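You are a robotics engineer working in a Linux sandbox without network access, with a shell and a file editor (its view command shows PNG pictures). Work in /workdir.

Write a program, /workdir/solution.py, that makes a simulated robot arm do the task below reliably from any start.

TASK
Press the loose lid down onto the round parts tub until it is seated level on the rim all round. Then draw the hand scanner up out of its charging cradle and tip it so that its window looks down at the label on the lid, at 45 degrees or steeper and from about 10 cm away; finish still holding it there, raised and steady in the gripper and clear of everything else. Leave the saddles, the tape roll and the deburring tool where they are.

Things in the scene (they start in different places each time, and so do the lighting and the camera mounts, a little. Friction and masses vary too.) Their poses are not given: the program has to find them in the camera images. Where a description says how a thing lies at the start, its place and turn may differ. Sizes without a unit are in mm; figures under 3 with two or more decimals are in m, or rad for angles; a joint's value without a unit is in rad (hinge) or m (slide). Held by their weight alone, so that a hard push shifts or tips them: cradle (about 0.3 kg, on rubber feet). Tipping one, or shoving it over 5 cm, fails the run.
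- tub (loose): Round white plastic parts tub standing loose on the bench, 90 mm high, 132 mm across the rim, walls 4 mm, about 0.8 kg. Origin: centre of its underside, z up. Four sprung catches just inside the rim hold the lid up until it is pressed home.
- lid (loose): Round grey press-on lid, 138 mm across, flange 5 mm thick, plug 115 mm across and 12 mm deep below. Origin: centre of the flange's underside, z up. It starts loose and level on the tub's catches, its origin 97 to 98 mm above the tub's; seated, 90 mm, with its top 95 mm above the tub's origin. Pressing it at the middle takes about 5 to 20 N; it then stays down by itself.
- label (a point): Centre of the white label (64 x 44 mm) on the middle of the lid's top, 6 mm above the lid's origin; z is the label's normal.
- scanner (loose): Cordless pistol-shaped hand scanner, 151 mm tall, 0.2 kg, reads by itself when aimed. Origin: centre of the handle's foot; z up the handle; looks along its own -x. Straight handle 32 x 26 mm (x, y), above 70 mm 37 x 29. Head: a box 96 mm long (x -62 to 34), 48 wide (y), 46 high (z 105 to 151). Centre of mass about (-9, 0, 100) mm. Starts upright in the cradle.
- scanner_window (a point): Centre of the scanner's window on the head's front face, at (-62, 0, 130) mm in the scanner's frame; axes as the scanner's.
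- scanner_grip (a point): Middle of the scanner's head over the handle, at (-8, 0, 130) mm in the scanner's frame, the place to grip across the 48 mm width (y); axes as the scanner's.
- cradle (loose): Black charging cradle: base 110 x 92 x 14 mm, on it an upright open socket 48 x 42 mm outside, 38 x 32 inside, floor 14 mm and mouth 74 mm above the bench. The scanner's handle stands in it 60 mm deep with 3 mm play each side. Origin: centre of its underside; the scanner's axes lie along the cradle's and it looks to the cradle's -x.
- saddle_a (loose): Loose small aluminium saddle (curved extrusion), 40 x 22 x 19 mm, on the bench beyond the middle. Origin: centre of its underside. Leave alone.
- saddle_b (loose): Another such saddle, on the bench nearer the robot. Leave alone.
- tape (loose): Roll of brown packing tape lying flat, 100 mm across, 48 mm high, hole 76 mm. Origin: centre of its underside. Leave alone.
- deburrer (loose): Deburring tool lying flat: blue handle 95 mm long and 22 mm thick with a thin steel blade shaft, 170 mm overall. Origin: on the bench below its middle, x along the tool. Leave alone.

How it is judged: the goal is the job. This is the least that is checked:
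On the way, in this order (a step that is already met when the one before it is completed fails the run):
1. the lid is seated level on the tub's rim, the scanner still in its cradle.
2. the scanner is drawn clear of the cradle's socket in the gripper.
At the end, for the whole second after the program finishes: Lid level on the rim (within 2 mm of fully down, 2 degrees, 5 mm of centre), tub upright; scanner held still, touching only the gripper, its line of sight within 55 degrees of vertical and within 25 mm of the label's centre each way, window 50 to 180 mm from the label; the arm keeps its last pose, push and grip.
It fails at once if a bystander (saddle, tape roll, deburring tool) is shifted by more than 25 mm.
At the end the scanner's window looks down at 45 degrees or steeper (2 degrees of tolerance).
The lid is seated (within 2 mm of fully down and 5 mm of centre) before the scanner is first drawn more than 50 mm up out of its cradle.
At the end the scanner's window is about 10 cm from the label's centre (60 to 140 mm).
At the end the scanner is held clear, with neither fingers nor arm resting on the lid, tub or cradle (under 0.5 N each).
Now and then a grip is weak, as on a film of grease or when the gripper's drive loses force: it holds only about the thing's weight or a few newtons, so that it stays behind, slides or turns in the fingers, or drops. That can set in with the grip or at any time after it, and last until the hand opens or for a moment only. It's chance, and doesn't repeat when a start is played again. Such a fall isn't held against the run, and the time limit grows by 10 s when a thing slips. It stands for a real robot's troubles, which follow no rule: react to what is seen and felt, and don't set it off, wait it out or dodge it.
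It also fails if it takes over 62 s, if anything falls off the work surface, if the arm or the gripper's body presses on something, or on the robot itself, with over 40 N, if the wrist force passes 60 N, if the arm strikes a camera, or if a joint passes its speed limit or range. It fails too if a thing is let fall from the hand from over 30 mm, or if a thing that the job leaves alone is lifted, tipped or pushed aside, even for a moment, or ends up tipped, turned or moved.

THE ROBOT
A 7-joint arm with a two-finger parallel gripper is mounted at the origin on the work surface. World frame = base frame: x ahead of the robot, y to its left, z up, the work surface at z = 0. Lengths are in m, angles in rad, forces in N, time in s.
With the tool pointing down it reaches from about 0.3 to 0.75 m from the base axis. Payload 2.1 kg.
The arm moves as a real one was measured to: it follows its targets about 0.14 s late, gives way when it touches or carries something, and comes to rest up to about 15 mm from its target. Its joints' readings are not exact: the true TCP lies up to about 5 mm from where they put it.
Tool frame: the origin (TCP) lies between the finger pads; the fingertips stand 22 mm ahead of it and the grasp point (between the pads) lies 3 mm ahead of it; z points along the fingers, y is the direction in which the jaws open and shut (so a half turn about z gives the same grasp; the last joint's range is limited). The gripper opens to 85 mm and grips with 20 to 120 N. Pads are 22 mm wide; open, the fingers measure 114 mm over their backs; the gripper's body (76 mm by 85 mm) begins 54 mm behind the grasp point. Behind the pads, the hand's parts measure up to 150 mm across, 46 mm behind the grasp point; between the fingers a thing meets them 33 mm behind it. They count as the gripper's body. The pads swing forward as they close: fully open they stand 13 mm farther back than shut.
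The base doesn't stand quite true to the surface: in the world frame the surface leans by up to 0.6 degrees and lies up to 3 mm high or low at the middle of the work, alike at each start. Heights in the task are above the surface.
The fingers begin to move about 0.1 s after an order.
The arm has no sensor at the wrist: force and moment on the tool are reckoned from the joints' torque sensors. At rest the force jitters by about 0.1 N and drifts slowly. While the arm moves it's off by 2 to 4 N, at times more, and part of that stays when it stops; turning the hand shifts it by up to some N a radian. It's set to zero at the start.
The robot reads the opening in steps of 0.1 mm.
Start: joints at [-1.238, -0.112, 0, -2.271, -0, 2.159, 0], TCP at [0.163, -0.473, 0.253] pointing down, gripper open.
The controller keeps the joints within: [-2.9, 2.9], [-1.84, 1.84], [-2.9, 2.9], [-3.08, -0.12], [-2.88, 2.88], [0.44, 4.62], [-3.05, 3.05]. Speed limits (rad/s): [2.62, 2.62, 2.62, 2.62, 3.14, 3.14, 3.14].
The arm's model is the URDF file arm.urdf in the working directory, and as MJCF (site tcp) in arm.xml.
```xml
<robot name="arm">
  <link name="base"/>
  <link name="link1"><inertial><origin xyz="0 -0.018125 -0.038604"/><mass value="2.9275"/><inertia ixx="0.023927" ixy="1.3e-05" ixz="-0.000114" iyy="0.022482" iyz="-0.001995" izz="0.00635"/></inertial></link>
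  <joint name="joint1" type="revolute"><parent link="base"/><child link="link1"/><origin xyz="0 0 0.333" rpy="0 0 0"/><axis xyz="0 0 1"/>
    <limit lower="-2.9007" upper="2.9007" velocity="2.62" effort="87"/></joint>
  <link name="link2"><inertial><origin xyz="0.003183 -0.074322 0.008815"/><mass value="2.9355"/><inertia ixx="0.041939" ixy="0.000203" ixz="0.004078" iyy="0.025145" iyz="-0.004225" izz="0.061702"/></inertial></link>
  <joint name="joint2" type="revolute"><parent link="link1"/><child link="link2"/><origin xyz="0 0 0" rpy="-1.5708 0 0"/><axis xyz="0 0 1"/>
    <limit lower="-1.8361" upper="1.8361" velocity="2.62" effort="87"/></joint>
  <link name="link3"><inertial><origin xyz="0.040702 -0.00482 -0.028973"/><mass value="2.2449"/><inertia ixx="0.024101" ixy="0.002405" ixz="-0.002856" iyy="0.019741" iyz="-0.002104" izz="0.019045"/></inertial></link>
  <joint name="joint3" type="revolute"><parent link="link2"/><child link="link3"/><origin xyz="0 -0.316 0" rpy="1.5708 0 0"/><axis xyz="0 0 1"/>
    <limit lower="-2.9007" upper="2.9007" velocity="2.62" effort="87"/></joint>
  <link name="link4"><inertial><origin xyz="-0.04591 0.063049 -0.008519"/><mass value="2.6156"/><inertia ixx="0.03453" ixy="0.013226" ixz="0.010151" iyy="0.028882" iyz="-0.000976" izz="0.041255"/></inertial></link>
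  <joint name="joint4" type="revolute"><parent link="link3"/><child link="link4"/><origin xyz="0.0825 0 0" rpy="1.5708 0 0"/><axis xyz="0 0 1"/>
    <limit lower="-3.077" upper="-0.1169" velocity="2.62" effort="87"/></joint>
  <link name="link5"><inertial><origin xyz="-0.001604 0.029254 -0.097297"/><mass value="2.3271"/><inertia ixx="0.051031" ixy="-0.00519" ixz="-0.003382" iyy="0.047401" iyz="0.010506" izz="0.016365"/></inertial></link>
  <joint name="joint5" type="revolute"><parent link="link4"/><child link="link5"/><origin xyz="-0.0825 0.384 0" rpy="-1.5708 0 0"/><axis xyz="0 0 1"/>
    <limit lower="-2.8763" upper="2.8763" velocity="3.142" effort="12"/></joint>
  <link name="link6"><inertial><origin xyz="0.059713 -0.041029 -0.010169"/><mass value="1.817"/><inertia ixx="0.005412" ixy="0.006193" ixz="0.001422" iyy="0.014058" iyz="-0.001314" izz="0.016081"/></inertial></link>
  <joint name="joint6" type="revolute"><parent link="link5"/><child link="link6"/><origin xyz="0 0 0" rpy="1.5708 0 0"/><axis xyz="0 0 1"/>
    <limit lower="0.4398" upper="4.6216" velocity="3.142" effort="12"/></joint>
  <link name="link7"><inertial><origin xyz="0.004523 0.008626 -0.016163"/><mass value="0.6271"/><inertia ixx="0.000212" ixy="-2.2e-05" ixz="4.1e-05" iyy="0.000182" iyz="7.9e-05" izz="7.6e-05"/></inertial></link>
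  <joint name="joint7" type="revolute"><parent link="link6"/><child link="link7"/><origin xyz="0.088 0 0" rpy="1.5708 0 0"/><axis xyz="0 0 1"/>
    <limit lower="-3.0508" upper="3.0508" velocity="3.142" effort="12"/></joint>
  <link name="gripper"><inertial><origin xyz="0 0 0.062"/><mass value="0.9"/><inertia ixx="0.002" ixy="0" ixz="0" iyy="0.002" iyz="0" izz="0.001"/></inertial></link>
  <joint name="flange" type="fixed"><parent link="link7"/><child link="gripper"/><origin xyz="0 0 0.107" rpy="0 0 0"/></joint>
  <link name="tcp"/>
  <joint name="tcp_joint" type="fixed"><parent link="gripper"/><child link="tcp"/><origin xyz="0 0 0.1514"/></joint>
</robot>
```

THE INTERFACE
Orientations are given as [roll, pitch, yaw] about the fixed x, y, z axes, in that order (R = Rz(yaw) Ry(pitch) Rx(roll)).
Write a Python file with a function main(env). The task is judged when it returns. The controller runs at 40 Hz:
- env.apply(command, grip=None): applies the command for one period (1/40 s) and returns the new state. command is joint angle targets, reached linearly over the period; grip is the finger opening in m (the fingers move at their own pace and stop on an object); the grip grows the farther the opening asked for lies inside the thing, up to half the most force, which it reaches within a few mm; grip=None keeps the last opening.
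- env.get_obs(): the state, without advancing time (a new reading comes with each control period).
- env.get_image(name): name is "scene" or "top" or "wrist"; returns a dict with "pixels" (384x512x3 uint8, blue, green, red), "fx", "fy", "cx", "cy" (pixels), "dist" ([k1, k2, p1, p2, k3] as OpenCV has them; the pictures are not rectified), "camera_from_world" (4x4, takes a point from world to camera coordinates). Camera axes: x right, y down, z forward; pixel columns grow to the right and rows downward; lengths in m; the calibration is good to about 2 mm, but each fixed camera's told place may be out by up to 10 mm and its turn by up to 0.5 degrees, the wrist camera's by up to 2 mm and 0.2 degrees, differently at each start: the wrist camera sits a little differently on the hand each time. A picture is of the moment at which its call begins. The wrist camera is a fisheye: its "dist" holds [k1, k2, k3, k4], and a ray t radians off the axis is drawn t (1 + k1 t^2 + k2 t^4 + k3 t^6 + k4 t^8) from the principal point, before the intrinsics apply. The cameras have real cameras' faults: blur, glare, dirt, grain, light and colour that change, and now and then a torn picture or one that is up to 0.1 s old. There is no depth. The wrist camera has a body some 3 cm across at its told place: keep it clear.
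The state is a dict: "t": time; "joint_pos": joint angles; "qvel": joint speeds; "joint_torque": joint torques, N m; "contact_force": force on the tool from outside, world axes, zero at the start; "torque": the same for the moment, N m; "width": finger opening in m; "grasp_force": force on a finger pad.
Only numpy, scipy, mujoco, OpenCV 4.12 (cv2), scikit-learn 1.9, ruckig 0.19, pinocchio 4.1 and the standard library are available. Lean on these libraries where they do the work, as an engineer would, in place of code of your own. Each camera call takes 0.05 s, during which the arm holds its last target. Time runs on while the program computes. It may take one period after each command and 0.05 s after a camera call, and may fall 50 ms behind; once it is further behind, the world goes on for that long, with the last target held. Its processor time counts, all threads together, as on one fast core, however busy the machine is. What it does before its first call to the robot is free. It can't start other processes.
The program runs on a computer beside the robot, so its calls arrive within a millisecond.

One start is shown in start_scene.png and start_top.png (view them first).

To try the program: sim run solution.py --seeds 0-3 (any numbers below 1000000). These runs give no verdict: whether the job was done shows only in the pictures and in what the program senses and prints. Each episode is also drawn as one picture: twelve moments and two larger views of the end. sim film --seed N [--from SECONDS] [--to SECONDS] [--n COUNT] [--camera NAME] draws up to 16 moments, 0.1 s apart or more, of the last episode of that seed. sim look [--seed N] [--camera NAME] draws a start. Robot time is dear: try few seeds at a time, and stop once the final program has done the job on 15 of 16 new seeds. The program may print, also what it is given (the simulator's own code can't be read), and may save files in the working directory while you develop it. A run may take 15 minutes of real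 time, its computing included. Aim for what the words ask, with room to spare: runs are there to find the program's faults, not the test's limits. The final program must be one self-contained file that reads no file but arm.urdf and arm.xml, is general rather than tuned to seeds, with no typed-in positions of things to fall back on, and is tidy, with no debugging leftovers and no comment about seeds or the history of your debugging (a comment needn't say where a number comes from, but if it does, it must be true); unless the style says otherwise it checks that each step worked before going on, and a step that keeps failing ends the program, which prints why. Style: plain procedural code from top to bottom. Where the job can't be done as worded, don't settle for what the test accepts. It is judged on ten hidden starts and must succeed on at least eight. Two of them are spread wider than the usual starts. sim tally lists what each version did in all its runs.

View /workdir/start_scene.png

View /workdir/start_top.png

```bash
cd /workdir; ls -la; cat arm.xml; sim --help; nproc
```

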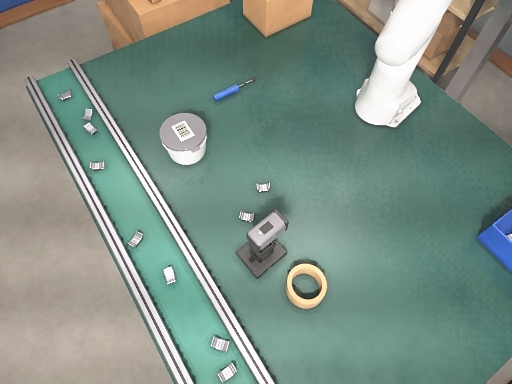

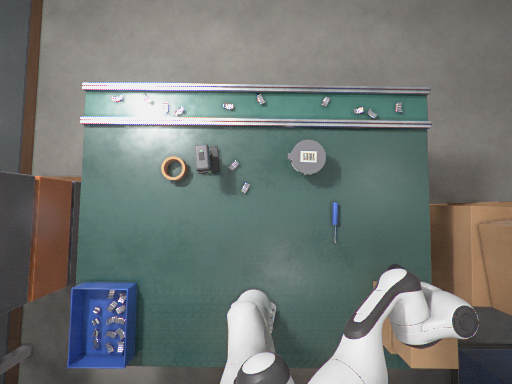

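```text
total 532
drwxr-xr-x  3 agent agent   4096 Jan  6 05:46 .
drwxr-xr-x 23 root  root    4096 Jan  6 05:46 ..
-rw-r--r--  1 agent agent   3548 Jan  1  1970 arm.urdf
-rw-r--r--  1 agent agent   2514 Jan  1  1970 arm.xml
drwxr-xr-x  2 agent agent   4096 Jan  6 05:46 pics
-rw-r--r--  1 agent agent 237710 Jan  1  1970 start_scene.png
-rw-r--r--  1 agent agent 281286 Jan  1  1970 start_top.png
<mujoco model="arm">
  <compiler angle="radian" eulerseq="XYZ"/>
  <worldbody>
    <body name="link1" pos="0 0 0.333" euler="0 0 0">
      <joint name="joint1" axis="0 0 1" range="-2.9007 2.9007" armature="0.258"/>
      <inertial pos="0 -0.018125 -0.038604" mass="2.9275" fullinertia="0.023927 0.022482 0.00635 1.3e-05 -0.000114 -0.001995"/>
      <body name="link2" pos="0 0 0" euler="-1.5708 0 0">
        <joint name="joint2" axis="0 0 1" range="-1.8361 1.8361" armature="0.307"/>
        <inertial pos="0.003183 -0.074322 0.008815" mass="2.9355" fullinertia="0.041939 0.025145 0.061702 0.000203 0.004078 -0.004225"/>
        <body name="link3" pos="0 -0.316 0" euler="1.5708 0 0">
          <joint name="joint3" axis="0 0 1" range="-2.9007 2.9007" armature="0.185"/>
          <inertial pos="0.040702 -0.00482 -0.028973" mass="2.2449" fullinertia="0.024101 0.019741 0.019045 0.002405 -0.002856 -0.002104"/>
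          <body name="link4" pos="0.0825 0 0" euler="1.5708 0 0">
            <joint name="joint4" axis="0 0 1" range="-3.077 -0.1169" armature="0.19"/>
            <inertial pos="-0.04591 0.063049 -0.008519" mass="2.6156" fullinertia="0.03453 0.028882 0.041255 0.013226 0.010151 -0.000976"/>
            <body name="link5" pos="-0.0825 0.384 0" euler="-1.5708 0 0">
              <joint name="joint5" axis="0 0 1" range="-2.8763 2.8763" armature="0.03"/>
              <inertial pos="-0.001604 0.029254 -0.097297" mass="2.3271" fullinertia="0.051031 0.047401 0.016365 -0.00519 -0.003382 0.010506"/>
              <body name="link6" pos="0 0 0" euler="1.5708 0 0">
                <joint name="joint6" axis="0 0 1" range="0.4398 4.6216" armature="0.056"/>
                <inertial pos="0.059713 -0.041029 -0.010169" mass="1.817" fullinertia="0.005412 0.014058 0.016081 0.006193 0.001422 -0.001314"/>
                <body name="link7" pos="0.088 0 0" euler="1.5708 0 0">
                  <joint name="joint7" axis="0 0 1" range="-3.0508 3.0508" armature="0.037"/>
                  <inertial pos="0.004523 0.008626 -0.016163" mass="0.6271" fullinertia="0.000212 0.000182 7.6e-05 -2.2e-05 4.1e-05 7.9e-05"/>
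                  <body name="gripper" pos="0 0 0.107" euler="0 0 0">
                    <inertial pos="0 0 0.062" mass="0.9" diaginertia="0.002 0.002 0.001"/>
                    <site name="tcp" pos="0 0 0.1514"/>
                  </body>
                </body>
              </body>
            </body>
          </body>
        </body>
      </body>
    </body>
  </worldbody>
</mujoco>usage: sim [-h] {run,look,film,tally} ...

positional arguments:
  {run,look,film,tally}

options:
  -h, --help            show this help message and exit
4
```

```bash
cd /workdir; sim run -h; sim look -h; sim film -h; sim tally -h; for s in 0 1 2 3 4 5; do sim look --seed $s; done; ls pics; python -c "import matplotlib, PIL"
```

```text
usage: sim run [-h] [--seeds SEEDS] [--film] program

positional arguments:
  program

options:
  -h, --help     show this help message and exit
  --seeds SEEDS
  --film
usage: sim look [-h] [--seed SEED] [--camera CAMERA]

options:
  -h, --help       show this help message and exit
  --seed SEED
  --camera CAMERA
usage: sim film [-h] [--seed SEED] [--from START] [--to STOP] [--n N]
                [--camera CAMERA]

options:
  -h, --help       show this help message and exit
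  --seed SEED
  --from START
  --to STOP
  --n N
  --camera CAMERA
usage: sim tally [-h] [program]

positional arguments:
  program

options:
  -h, --help  show this help message and exit
picture: /workdir/pics/look_1.png
picture: /workdir/pics/look_2.png
picture: /workdir/pics/look_3.png
picture: /workdir/pics/look_4.png
picture: /workdir/pics/look_5.png
picture: /workdir/pics/look_6.png
look_1.png
look_2.png
look_3.png
look_4.png
look_5.png
look_6.png
Traceback (most recent call last):
  File "<string>", line 1, in <module>
    import matplotlib, PIL
ModuleNotFoundError: No module named 'matplotlib'
```

```bash
cd /workdir; python -c "
import cv2,numpy as np
im=[cv2.imread(f'pics/look_{i}.png') for i in range(1,7)]
print(im[0].shape)
cv2.imwrite('m.png',np.vstack([np.hstack(im[:3]),np.hstack(im[3:])]))"
```

View /workdir/m.png

```text
(384, 512, 3)
```

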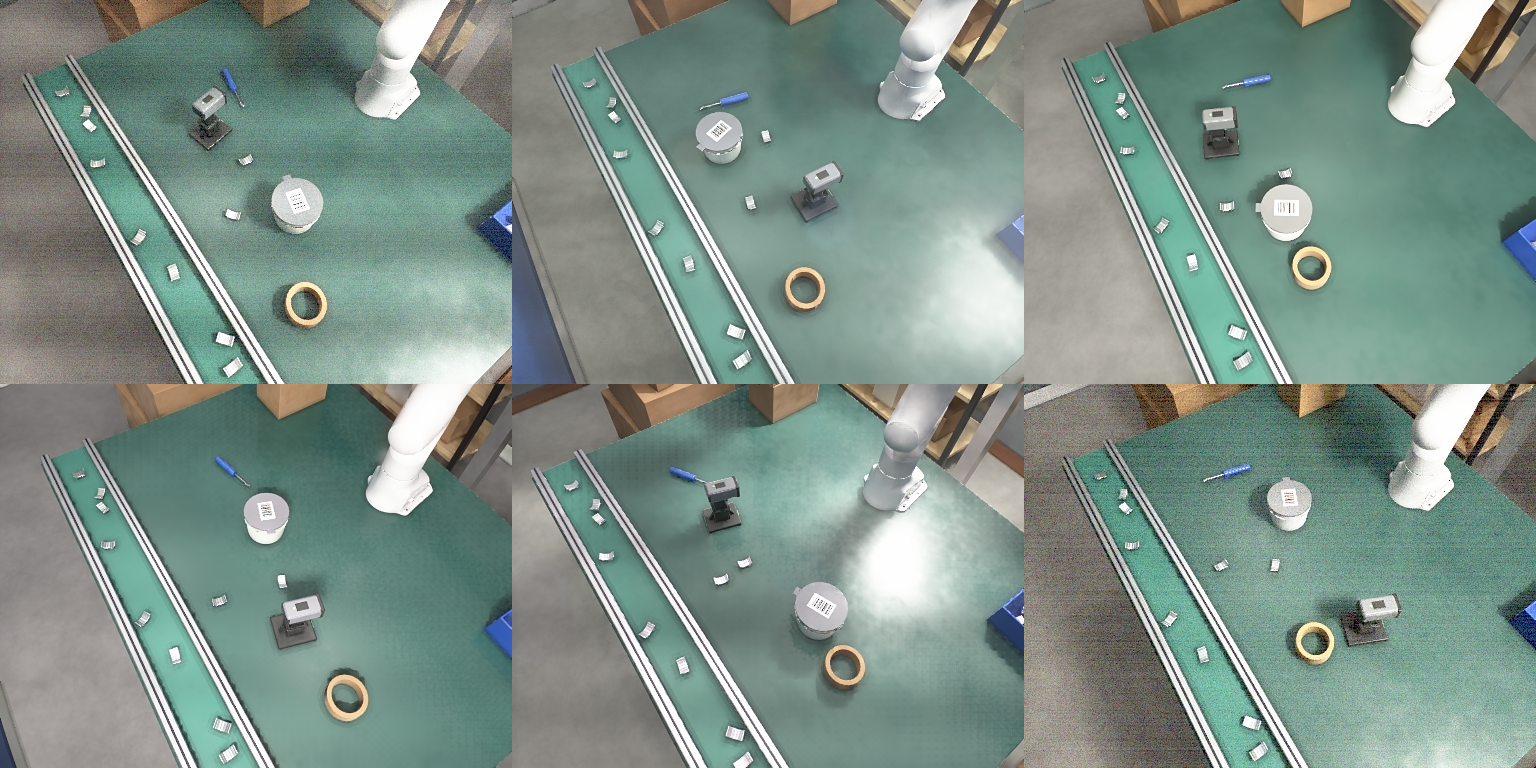

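```bash
cd /workdir; mkdir -p dev data; cat > dev/cap0.py <<'E'
import numpy as np, pickle, mujoco, time, cv2
np.set_printoptions(precision=4,suppress=True)
m=mujoco.MjModel.from_xml_path('arm.xml'); d=mujoco.MjData(m)
def fk(q):
    d.qpos[:]=q; mujoco.mj_kinematics(m,d); T=np.eye(4); T[:3,:3]=d.site_xmat[0].reshape(3,3); T[:3,3]=d.site_xpos[0]; return T
def main(env):
    o=env.get_obs(); print(o)
    out={}
    for n in ['scene','top','wrist']:
        im=env.get_image(n); out[n]=im
        print(n,{k:v for k,v in im.items() if k!='pixels'}); print(np.linalg.inv(im['camera_from_world']))
    T=fk(o['joint_pos']); print(T); print(np.linalg.inv(T)@np.linalg.inv(np.array(im['camera_from_world'])))
    pickle.dump(out,open('data/c0.pkl','wb')); cv2.imwrite('data/w0.png',im['pixels'])
E
sim run dev/cap0.py --seeds 0
```

View /workdir/data/w0.png

```text
seed 0: ran (1.45 s)
  peaks (forces smoothed over 0.04 s; joint_speed as a share of its limit): {'wrist_N': 0.04, 'joint_speed': 0.0}
  printed:
    {'t': 0.0, 'joint_pos': array([-1.238 , -0.1106,  0.    , -2.2705, -0.    ,  2.159 ,  0.    ]), 'qvel': array([-0.0006, -0.0002, -0.0006, -0.0001,  0.0001,  0.0009,  0.0006]), 'joint_torque': array([  0.1652, -26.9826,   0.1258,  22.9491,   0.6607,   2.4358,
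            -0.0544]), 'contact_force': array([0., 0., 0.]), 'torque': array([-0.0015, -0.001 , -0.0022]), 'grasp_force': 0.0, 'width': 0.085405}
    scene {'fx': 393.92, 'fy': 393.92, 'cx': 254.78000000000003, 'cy': 160.3, 'dist': array([ 0.16, -0.22,  0.  ,  0.  ,  0.  ]), 'camera_from_world': array([[-0.8169,  0.5766,  0.0156,  0.4049],
           [ 0.4942,  0.7137, -0.4964, -0.2007],
           [-0.2974, -0.3978, -0.8679,  1.3611],
           [ 0.    ,  0.    ,  0.    ,  1.    ]])}
    [[-0.8169  0.4942 -0.2974  0.8347]
     [ 0.5766  0.7137 -0.3978  0.4511]
     [ 0.0156 -0.4964 -0.8679  1.0754]
     [ 0.      0.      0.      1.    ]]
    top {'fx': 293.384, 'fy': 293.432, 'cx': 256.524, 'cy': 185.292, 'dist': array([-0.0328,  0.0366, -0.0002,  0.    , -0.0126]), 'camera_from_world': array([[ 0.0082, -1.    , -0.0022,  0.0025],
           [-0.997 , -0.008 , -0.0769,  0.521 ],
           [ 0.0769,  0.0028, -0.997 ,  1.2218],
           [ 0.    ,  0.    ,  0.    ,  1.    ]])}
    [[ 0.0082 -0.997   0.0769  0.4255]
     [-1.     -0.008   0.0028  0.0032]
     [-0.0022 -0.0769 -0.997   1.2582]
     [ 0.      0.      0.      1.    ]]
    wrist {'fx': 198.1568, 'fy': 198.27200000000002, 'cx': 257.85200000000003, 'cy': 208.1464, 'dist': array([-0.0238,  0.0027, -0.0012, -0.0003]), 'camera_from_world': array([[ 0.9455,  0.3257,  0.0005,  0.0077],
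           [ 0.3099, -0.9002,  0.306 , -0.5159],
           [ 0.1001, -0.2892, -0.952 ,  0.2258],
           [ 0.    ,  0.    ,  0.    ,  1.    ]])}
    [[ 0.9455  0.3099  0.1001  0.13  ]
     [ 0.3257 -0.9002 -0.2892 -0.4016]
     [ 0.0005  0.306  -0.952   0.3728]
     [ 0.      0.      0.      1.    ]]
    [[ 0.3267 -0.9451 -0.0003  0.1634]
     [-0.9451 -0.3267  0.0009 -0.4725]
     [-0.0009 -0.     -1.      0.2529]
     [ 0.      0.      0.      1.    ]]
    [[ 0.001   0.9517  0.3069 -0.0781]
     [-1.      0.0011 -0.0001  0.0083]
     [-0.0005 -0.3069  0.9517 -0.1199]
     [ 0.      0.      0.      1.    ]]
1 run
```

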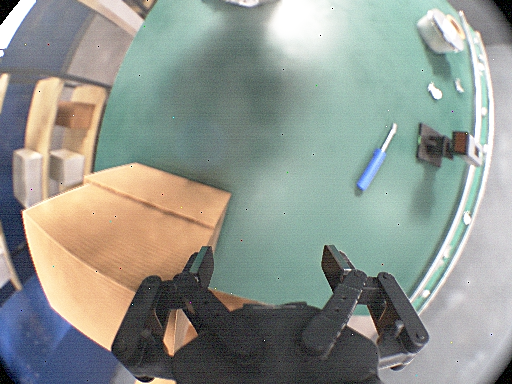

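```bash
cd /workdir; cat > dev/cap1.py <<'E'
import numpy as np, pickle, os, hashlib, time
def main(env):
    out={n:[env.get_image(n) for _ in range(2)] for n in ['scene','top']}
    k=hashlib.md5(np.array(out['top'][0]['camera_from_world']).tobytes()).hexdigest()[:6]
    pickle.dump(out,open(f'data/fix_{k}.pkl','wb')); print(k)
E
sim run dev/cap1.py --seeds 0-19 | grep -v -e peaks -e printed | paste - - | tee data/fixmap.txt
python - <<'E'
import pickle,cv2,numpy as np
ks=[l.split()[-1] for l in open('data/fixmap.txt') if l.startswith('seed')]
ims=[cv2.resize(pickle.load(open(f'data/fix_{k}.pkl','rb'))['top'][0]['pixels'][100:290,130:390],None,fx=1.5,fy=1.5,interpolation=cv2.INTER_CUBIC) for k in ks]
cv2.imwrite('m.png',np.vstack([np.hstack(ims[i:i+5]) for i in range(0,20,5)]))
E
```

View /workdir/m.png

```text
seed 0: ran (1.5 s)	    d244ef
seed 1: ran (1.5 s)	    8f6c02
seed 2: ran (1.5 s)	    54634e
seed 3: ran (1.5 s)	    976356
seed 4: ran (1.5 s)	    49436a
seed 5: ran (1.5 s)	    b31f42
seed 6: ran (1.5 s)	    8bbf95
seed 7: ran (1.5 s)	    6b7b82
seed 8: ran (1.5 s)	    a319b9
seed 9: ran (1.5 s)	    8aeb47
seed 10: ran (1.5 s)	    62ff27
seed 11: ran (1.5 s)	    a62c62
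seed 12: ran (1.5 s)	    997660
seed 13: ran (1.5 s)	    0938a8
seed 14: ran (1.5 s)	    f6c132
seed 15: ran (1.5 s)	    50a81f
seed 16: ran (1.5 s)	    2fcc8f
seed 17: ran (1.5 s)	    6033ae
seed 18: ran (1.5 s)	    8b4838
seed 19: ran (1.5 s)	    f50150
20 run
```

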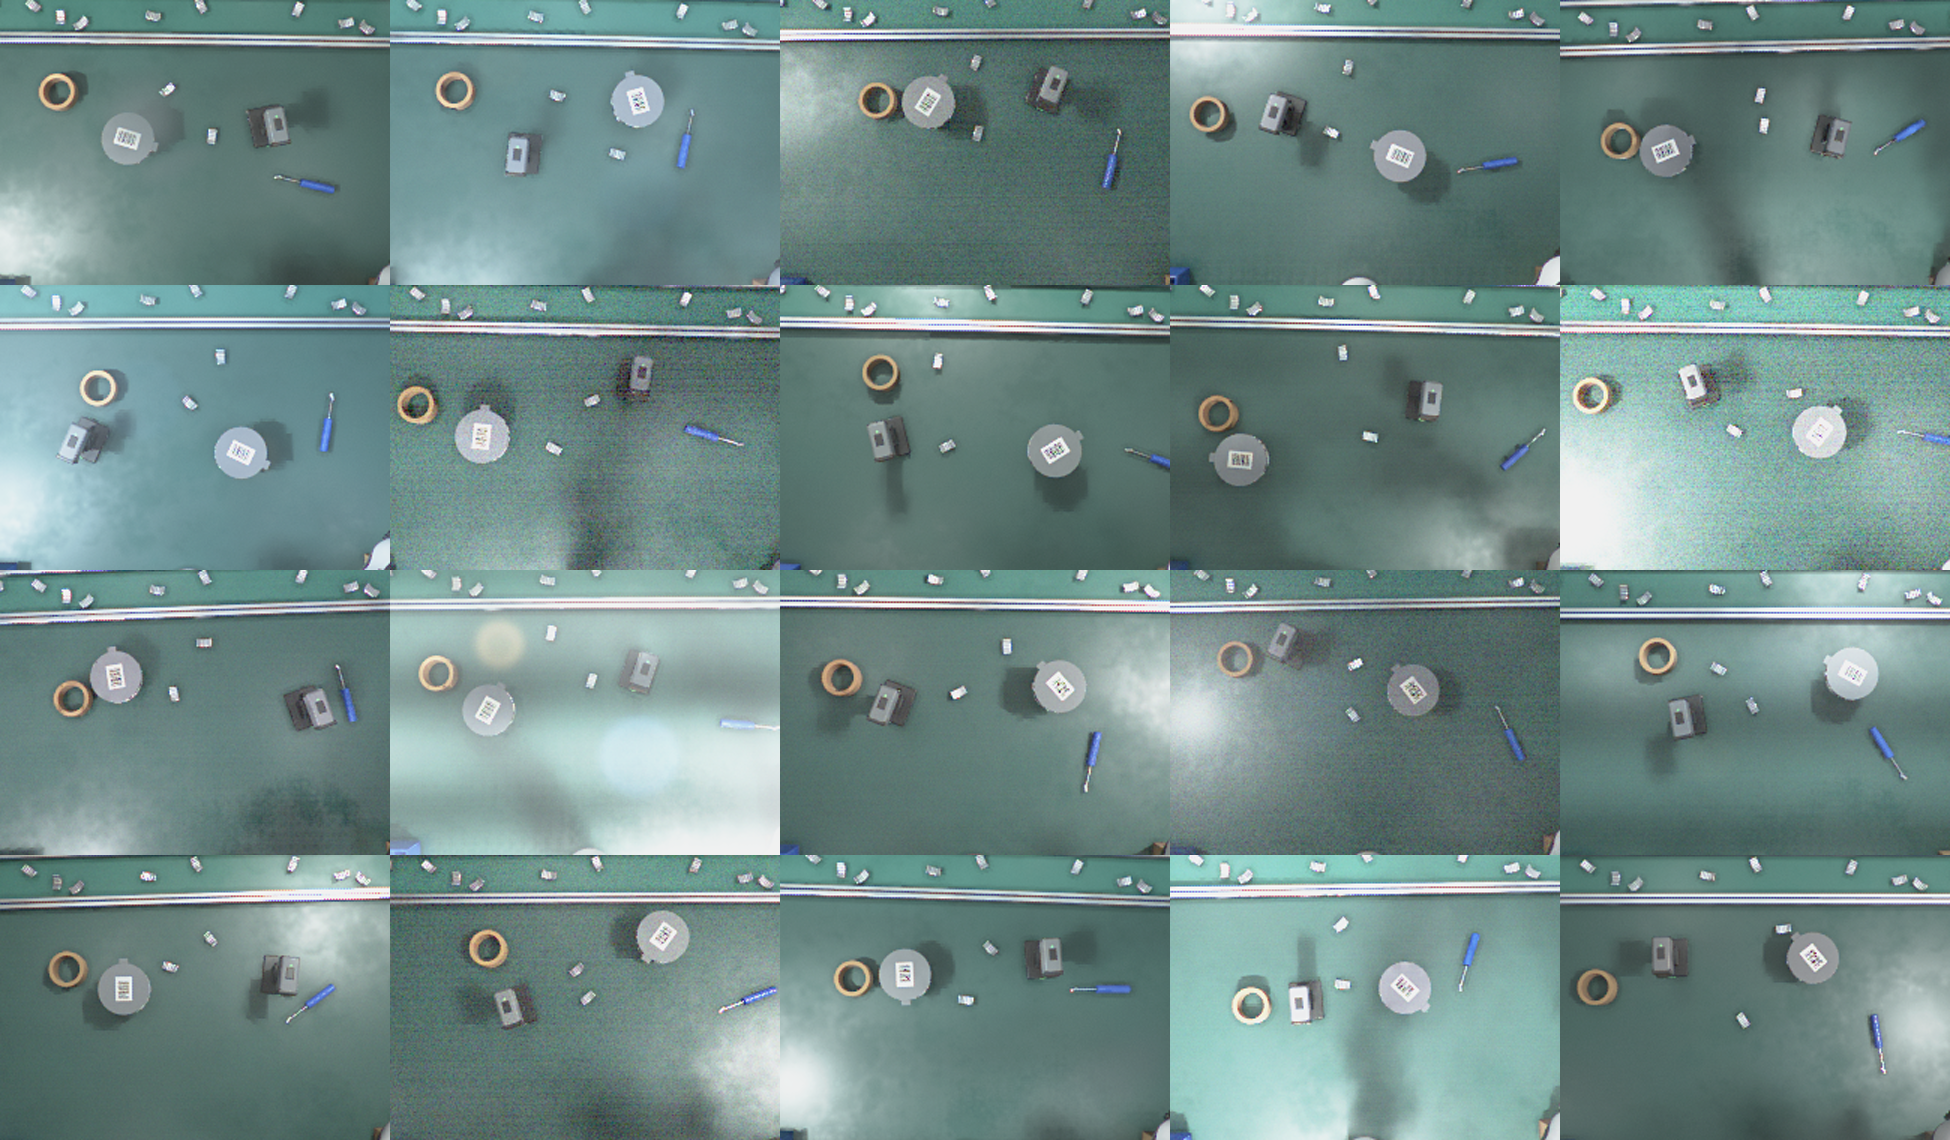

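```bash
cd /workdir; cat > dev/lib.py <<'E'
import numpy as np, cv2, mujoco
from scipy.spatial.transform import Rotation as Rot, Slerp
np.set_printoptions(precision=4,suppress=True,linewidth=160)
MODEL=mujoco.MjModel.from_xml_path('arm.xml'); DATA=mujoco.MjData(MODEL)
DT=1/40
def pose(p=(0,0,0),rpy=(0,0,0)):
    T=np.eye(4); T[:3,:3]=Rot.from_euler('xyz',rpy).as_matrix(); T[:3,3]=p; return T
def fk(q):
    DATA.qpos[:]=q; mujoco.mj_kinematics(MODEL,DATA); T=np.eye(4); T[:3,:3]=DATA.site_xmat[0].reshape(3,3); T[:3,3]=DATA.site_xpos[0]; return T
def ik(T,q):
    q=q.copy(); J=np.zeros((6,7))
    for _ in range(60):
        C=fk(q); e=np.r_[T[:3,3]-C[:3,3],Rot.from_matrix(T[:3,:3]@C[:3,:3].T).as_rotvec()]
        if np.abs(e).max()<1e-5: break
        mujoco.mj_comPos(MODEL,DATA); mujoco.mj_jacSite(MODEL,DATA,J[:3],J[3:],0)
        q+=np.clip(J.T@np.linalg.solve(J@J.T+1e-4*np.eye(6),e),-.3,.3)
    return q
def project(im,P):
    T=np.asarray(im['camera_from_world']); c=P@T[:3,:3].T+T[:3,3]; k=im['dist']
    if len(k)==4:
        r=np.hypot(c[...,0],c[...,1])+1e-9; t=np.arctan2(r,c[...,2]); t2=t*t
        s=t*(1+t2*(k[0]+t2*(k[1]+t2*(k[2]+t2*k[3]))))/r; x,y=c[...,0]*s,c[...,1]*s
    else:
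        a,b=c[...,0]/c[...,2],c[...,1]/c[...,2]; r2=np.minimum(a*a+b*b,0.7 if k[1]<0 else 1.3); s=1+r2*(k[0]+r2*(k[1]+r2*k[4]))
        x=a*s+2*k[2]*a*b+k[3]*(r2+2*a*a); y=b*s+k[2]*(r2+2*b*b)+2*k[3]*a*b
    return np.stack([im['fx']*x+im['cx'],im['fy']*y+im['cy']],-1)
def rectify(im,T,hx,hy,res):
    X,Y=np.meshgrid(np.arange(-hx,hx+res/2,res),np.arange(-hy,hy+res/2,res))
    P=np.stack([X,Y,0*X],-1)@T[:3,:3].T+T[:3,3]
    uv=project(im,P).astype(np.float32)
    return cv2.remap(im['pixels'],uv,None,cv2.INTER_LINEAR,borderMode=cv2.BORDER_REPLICATE)
def down(x,y,z,yaw): return pose((x,y,z),(np.pi,0,yaw))
E
cat > dev/coarse.py <<'E'
import sys; sys.path.insert(0,'dev')
from lib import *
import pickle
RES=.003
def feats(im,z):
    r=rectify(im,pose((.5,0,z)),.3,.54,RES).astype(np.float32)
    L=r.mean(2); 
    C=cv2.GaussianBlur(r[...,2]-r[...,1],(0,0),1.2)
    return L,C
def tmpl(kind,yaw,n):
    X,Y=np.meshgrid(*[np.arange(-n,n+1)*RES]*2); u=X*np.cos(yaw)+Y*np.sin(yaw); v=-X*np.sin(yaw)+Y*np.cos(yaw)
    if kind=='lid':
        R=np.hypot(u,v); C=(R<.069)*1.; L=C*.4+.6*((abs(u)<.032)&(abs(v)<.022))-.5*((abs(u)<.022)&(abs(v)<.014))
    else:
        C=((abs(u)<.055)&(abs(v)<.035))*1.
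        L=((abs(u)<.048)&(abs(v)<.021))*1.-((abs(u-.002)<.015)&(abs(v)<.010))*1.-.3*C
    return [cv2.GaussianBlur(a.astype(np.float32),(0,0),.8) for a in (L,C)]
def find(ims,kind):
    z,n,yaws=(.103,28,np.radians(np.arange(0,180,20))) if kind=='lid' else (.151,20,np.radians(np.arange(-90,90,10)))
    F=[feats(im,z) for im in ims]; best=[]
    for y in yaws:
        t=tmpl(kind,y,n); S=0
        for f in F:
            s=sum(w*cv2.matchTemplate(a,b,cv2.TM_CCOEFF_NORMED) for a,b,w in zip(f,t,(.6,.4)))
            S=S+cv2.dilate(s,np.ones((7,7)))*.8+.2*s
        best.append(S/len(F))
    best=np.array(best); k,i,j=np.unravel_index(best.argmax(),best.shape)
    m=best.max(0); m2=m.copy(); m2[max(i-20,0):i+20,max(j-20,0):j+20]=-1
    return np.array([.2+(j+n)*RES,-.54+(i+n)*RES,yaws[k]]),m.max(),m2.max()
if __name__=='__main__':
    ks=[l.split()[-1] for l in open('data/fixmap.txt') if l.startswith('seed')]
    for s,k in enumerate(ks):
        d=pickle.load(open(f'data/fix_{k}.pkl','rb')); ims=[d['top'][0],d['scene'][0]]
        print(s,*['%s %.2f %.2f'%find(ims,kd) for kd in ('lid','scan')])
E
python dev/coarse.py
```

```text
0 [0.485  0.174  1.3963] 0.86 0.47 [ 0.515  -0.213   0.1745] 0.56 0.44
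1 [ 0.596  -0.147   0.3491] 0.86 0.41 [ 0.443   0.153  -0.1745] 0.64 0.44
2 [0.575  0.147  2.4435] 0.80 0.52 [ 0.605  -0.171  -0.5236] 0.60 0.39
3 [ 0.422  -0.105   1.0472] 0.81 0.42 [ 0.527   0.222  -0.3491] 0.57 0.40
4 [0.473  0.219  2.0944] 0.82 0.28 [ 0.494  -0.231  -0.3491] 0.48 0.42
5 [ 0.404  -0.141   1.0472] 0.81 0.41 [ 0.428   0.294  -0.3491] 0.53 0.43
6 [0.464 0.249 0.   ] 0.84 0.37 [ 0.626  -0.156  -0.1745] 0.60 0.38
7 [ 0.425  -0.198   2.0944] 0.76 0.43 [0.431  0.249  0.3491] 0.62 0.47
8 [0.389  0.321  1.3963] 0.80 0.37 [ 0.551  -0.177  -0.1745] 0.58 0.37
9 [ 0.482  -0.159   2.4435] 0.83 0.42 [0.596  0.165  0.5236] 0.60 0.37
10 [0.581 0.234 0.   ] 0.84 0.47 [ 0.473  -0.291   0.3491] 0.63 0.36
11 [0.458  0.267  2.7925] 0.81 0.49 [ 0.557  -0.144  -0.3491] 0.51 0.47
12 [ 0.539  -0.213   0.6981] 0.79 0.35 [ 0.482   0.231  -0.3491] 0.58 0.46
13 [ 0.527  -0.117   0.6981] 0.82 0.39 [ 0.653   0.219  -0.5236] 0.53 0.44
14 [ 0.599  -0.228   1.0472] 0.78 0.34 [0.47   0.204  0.1745] 0.62 0.42
15 [0.515 0.186 0.   ] 0.88 0.32 [ 0.536  -0.243  -0.1745] 0.46 0.44
16 [ 0.644  -0.18    2.4435] 0.75 0.46 [0.455  0.207  0.3491] 0.61 0.35
17 [0.53  0.186 0.   ] 0.79 0.50 [ 0.584  -0.192   0.1745] 0.53 0.38
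18 [ 0.494  -0.105   0.6981] 0.85 0.38 [0.452 0.162 0.   ] 0.66 0.46
19 [ 0.596  -0.162   0.6981] 0.77 0.55 [0.593  0.225  0.1745] 0.57 0.39
```

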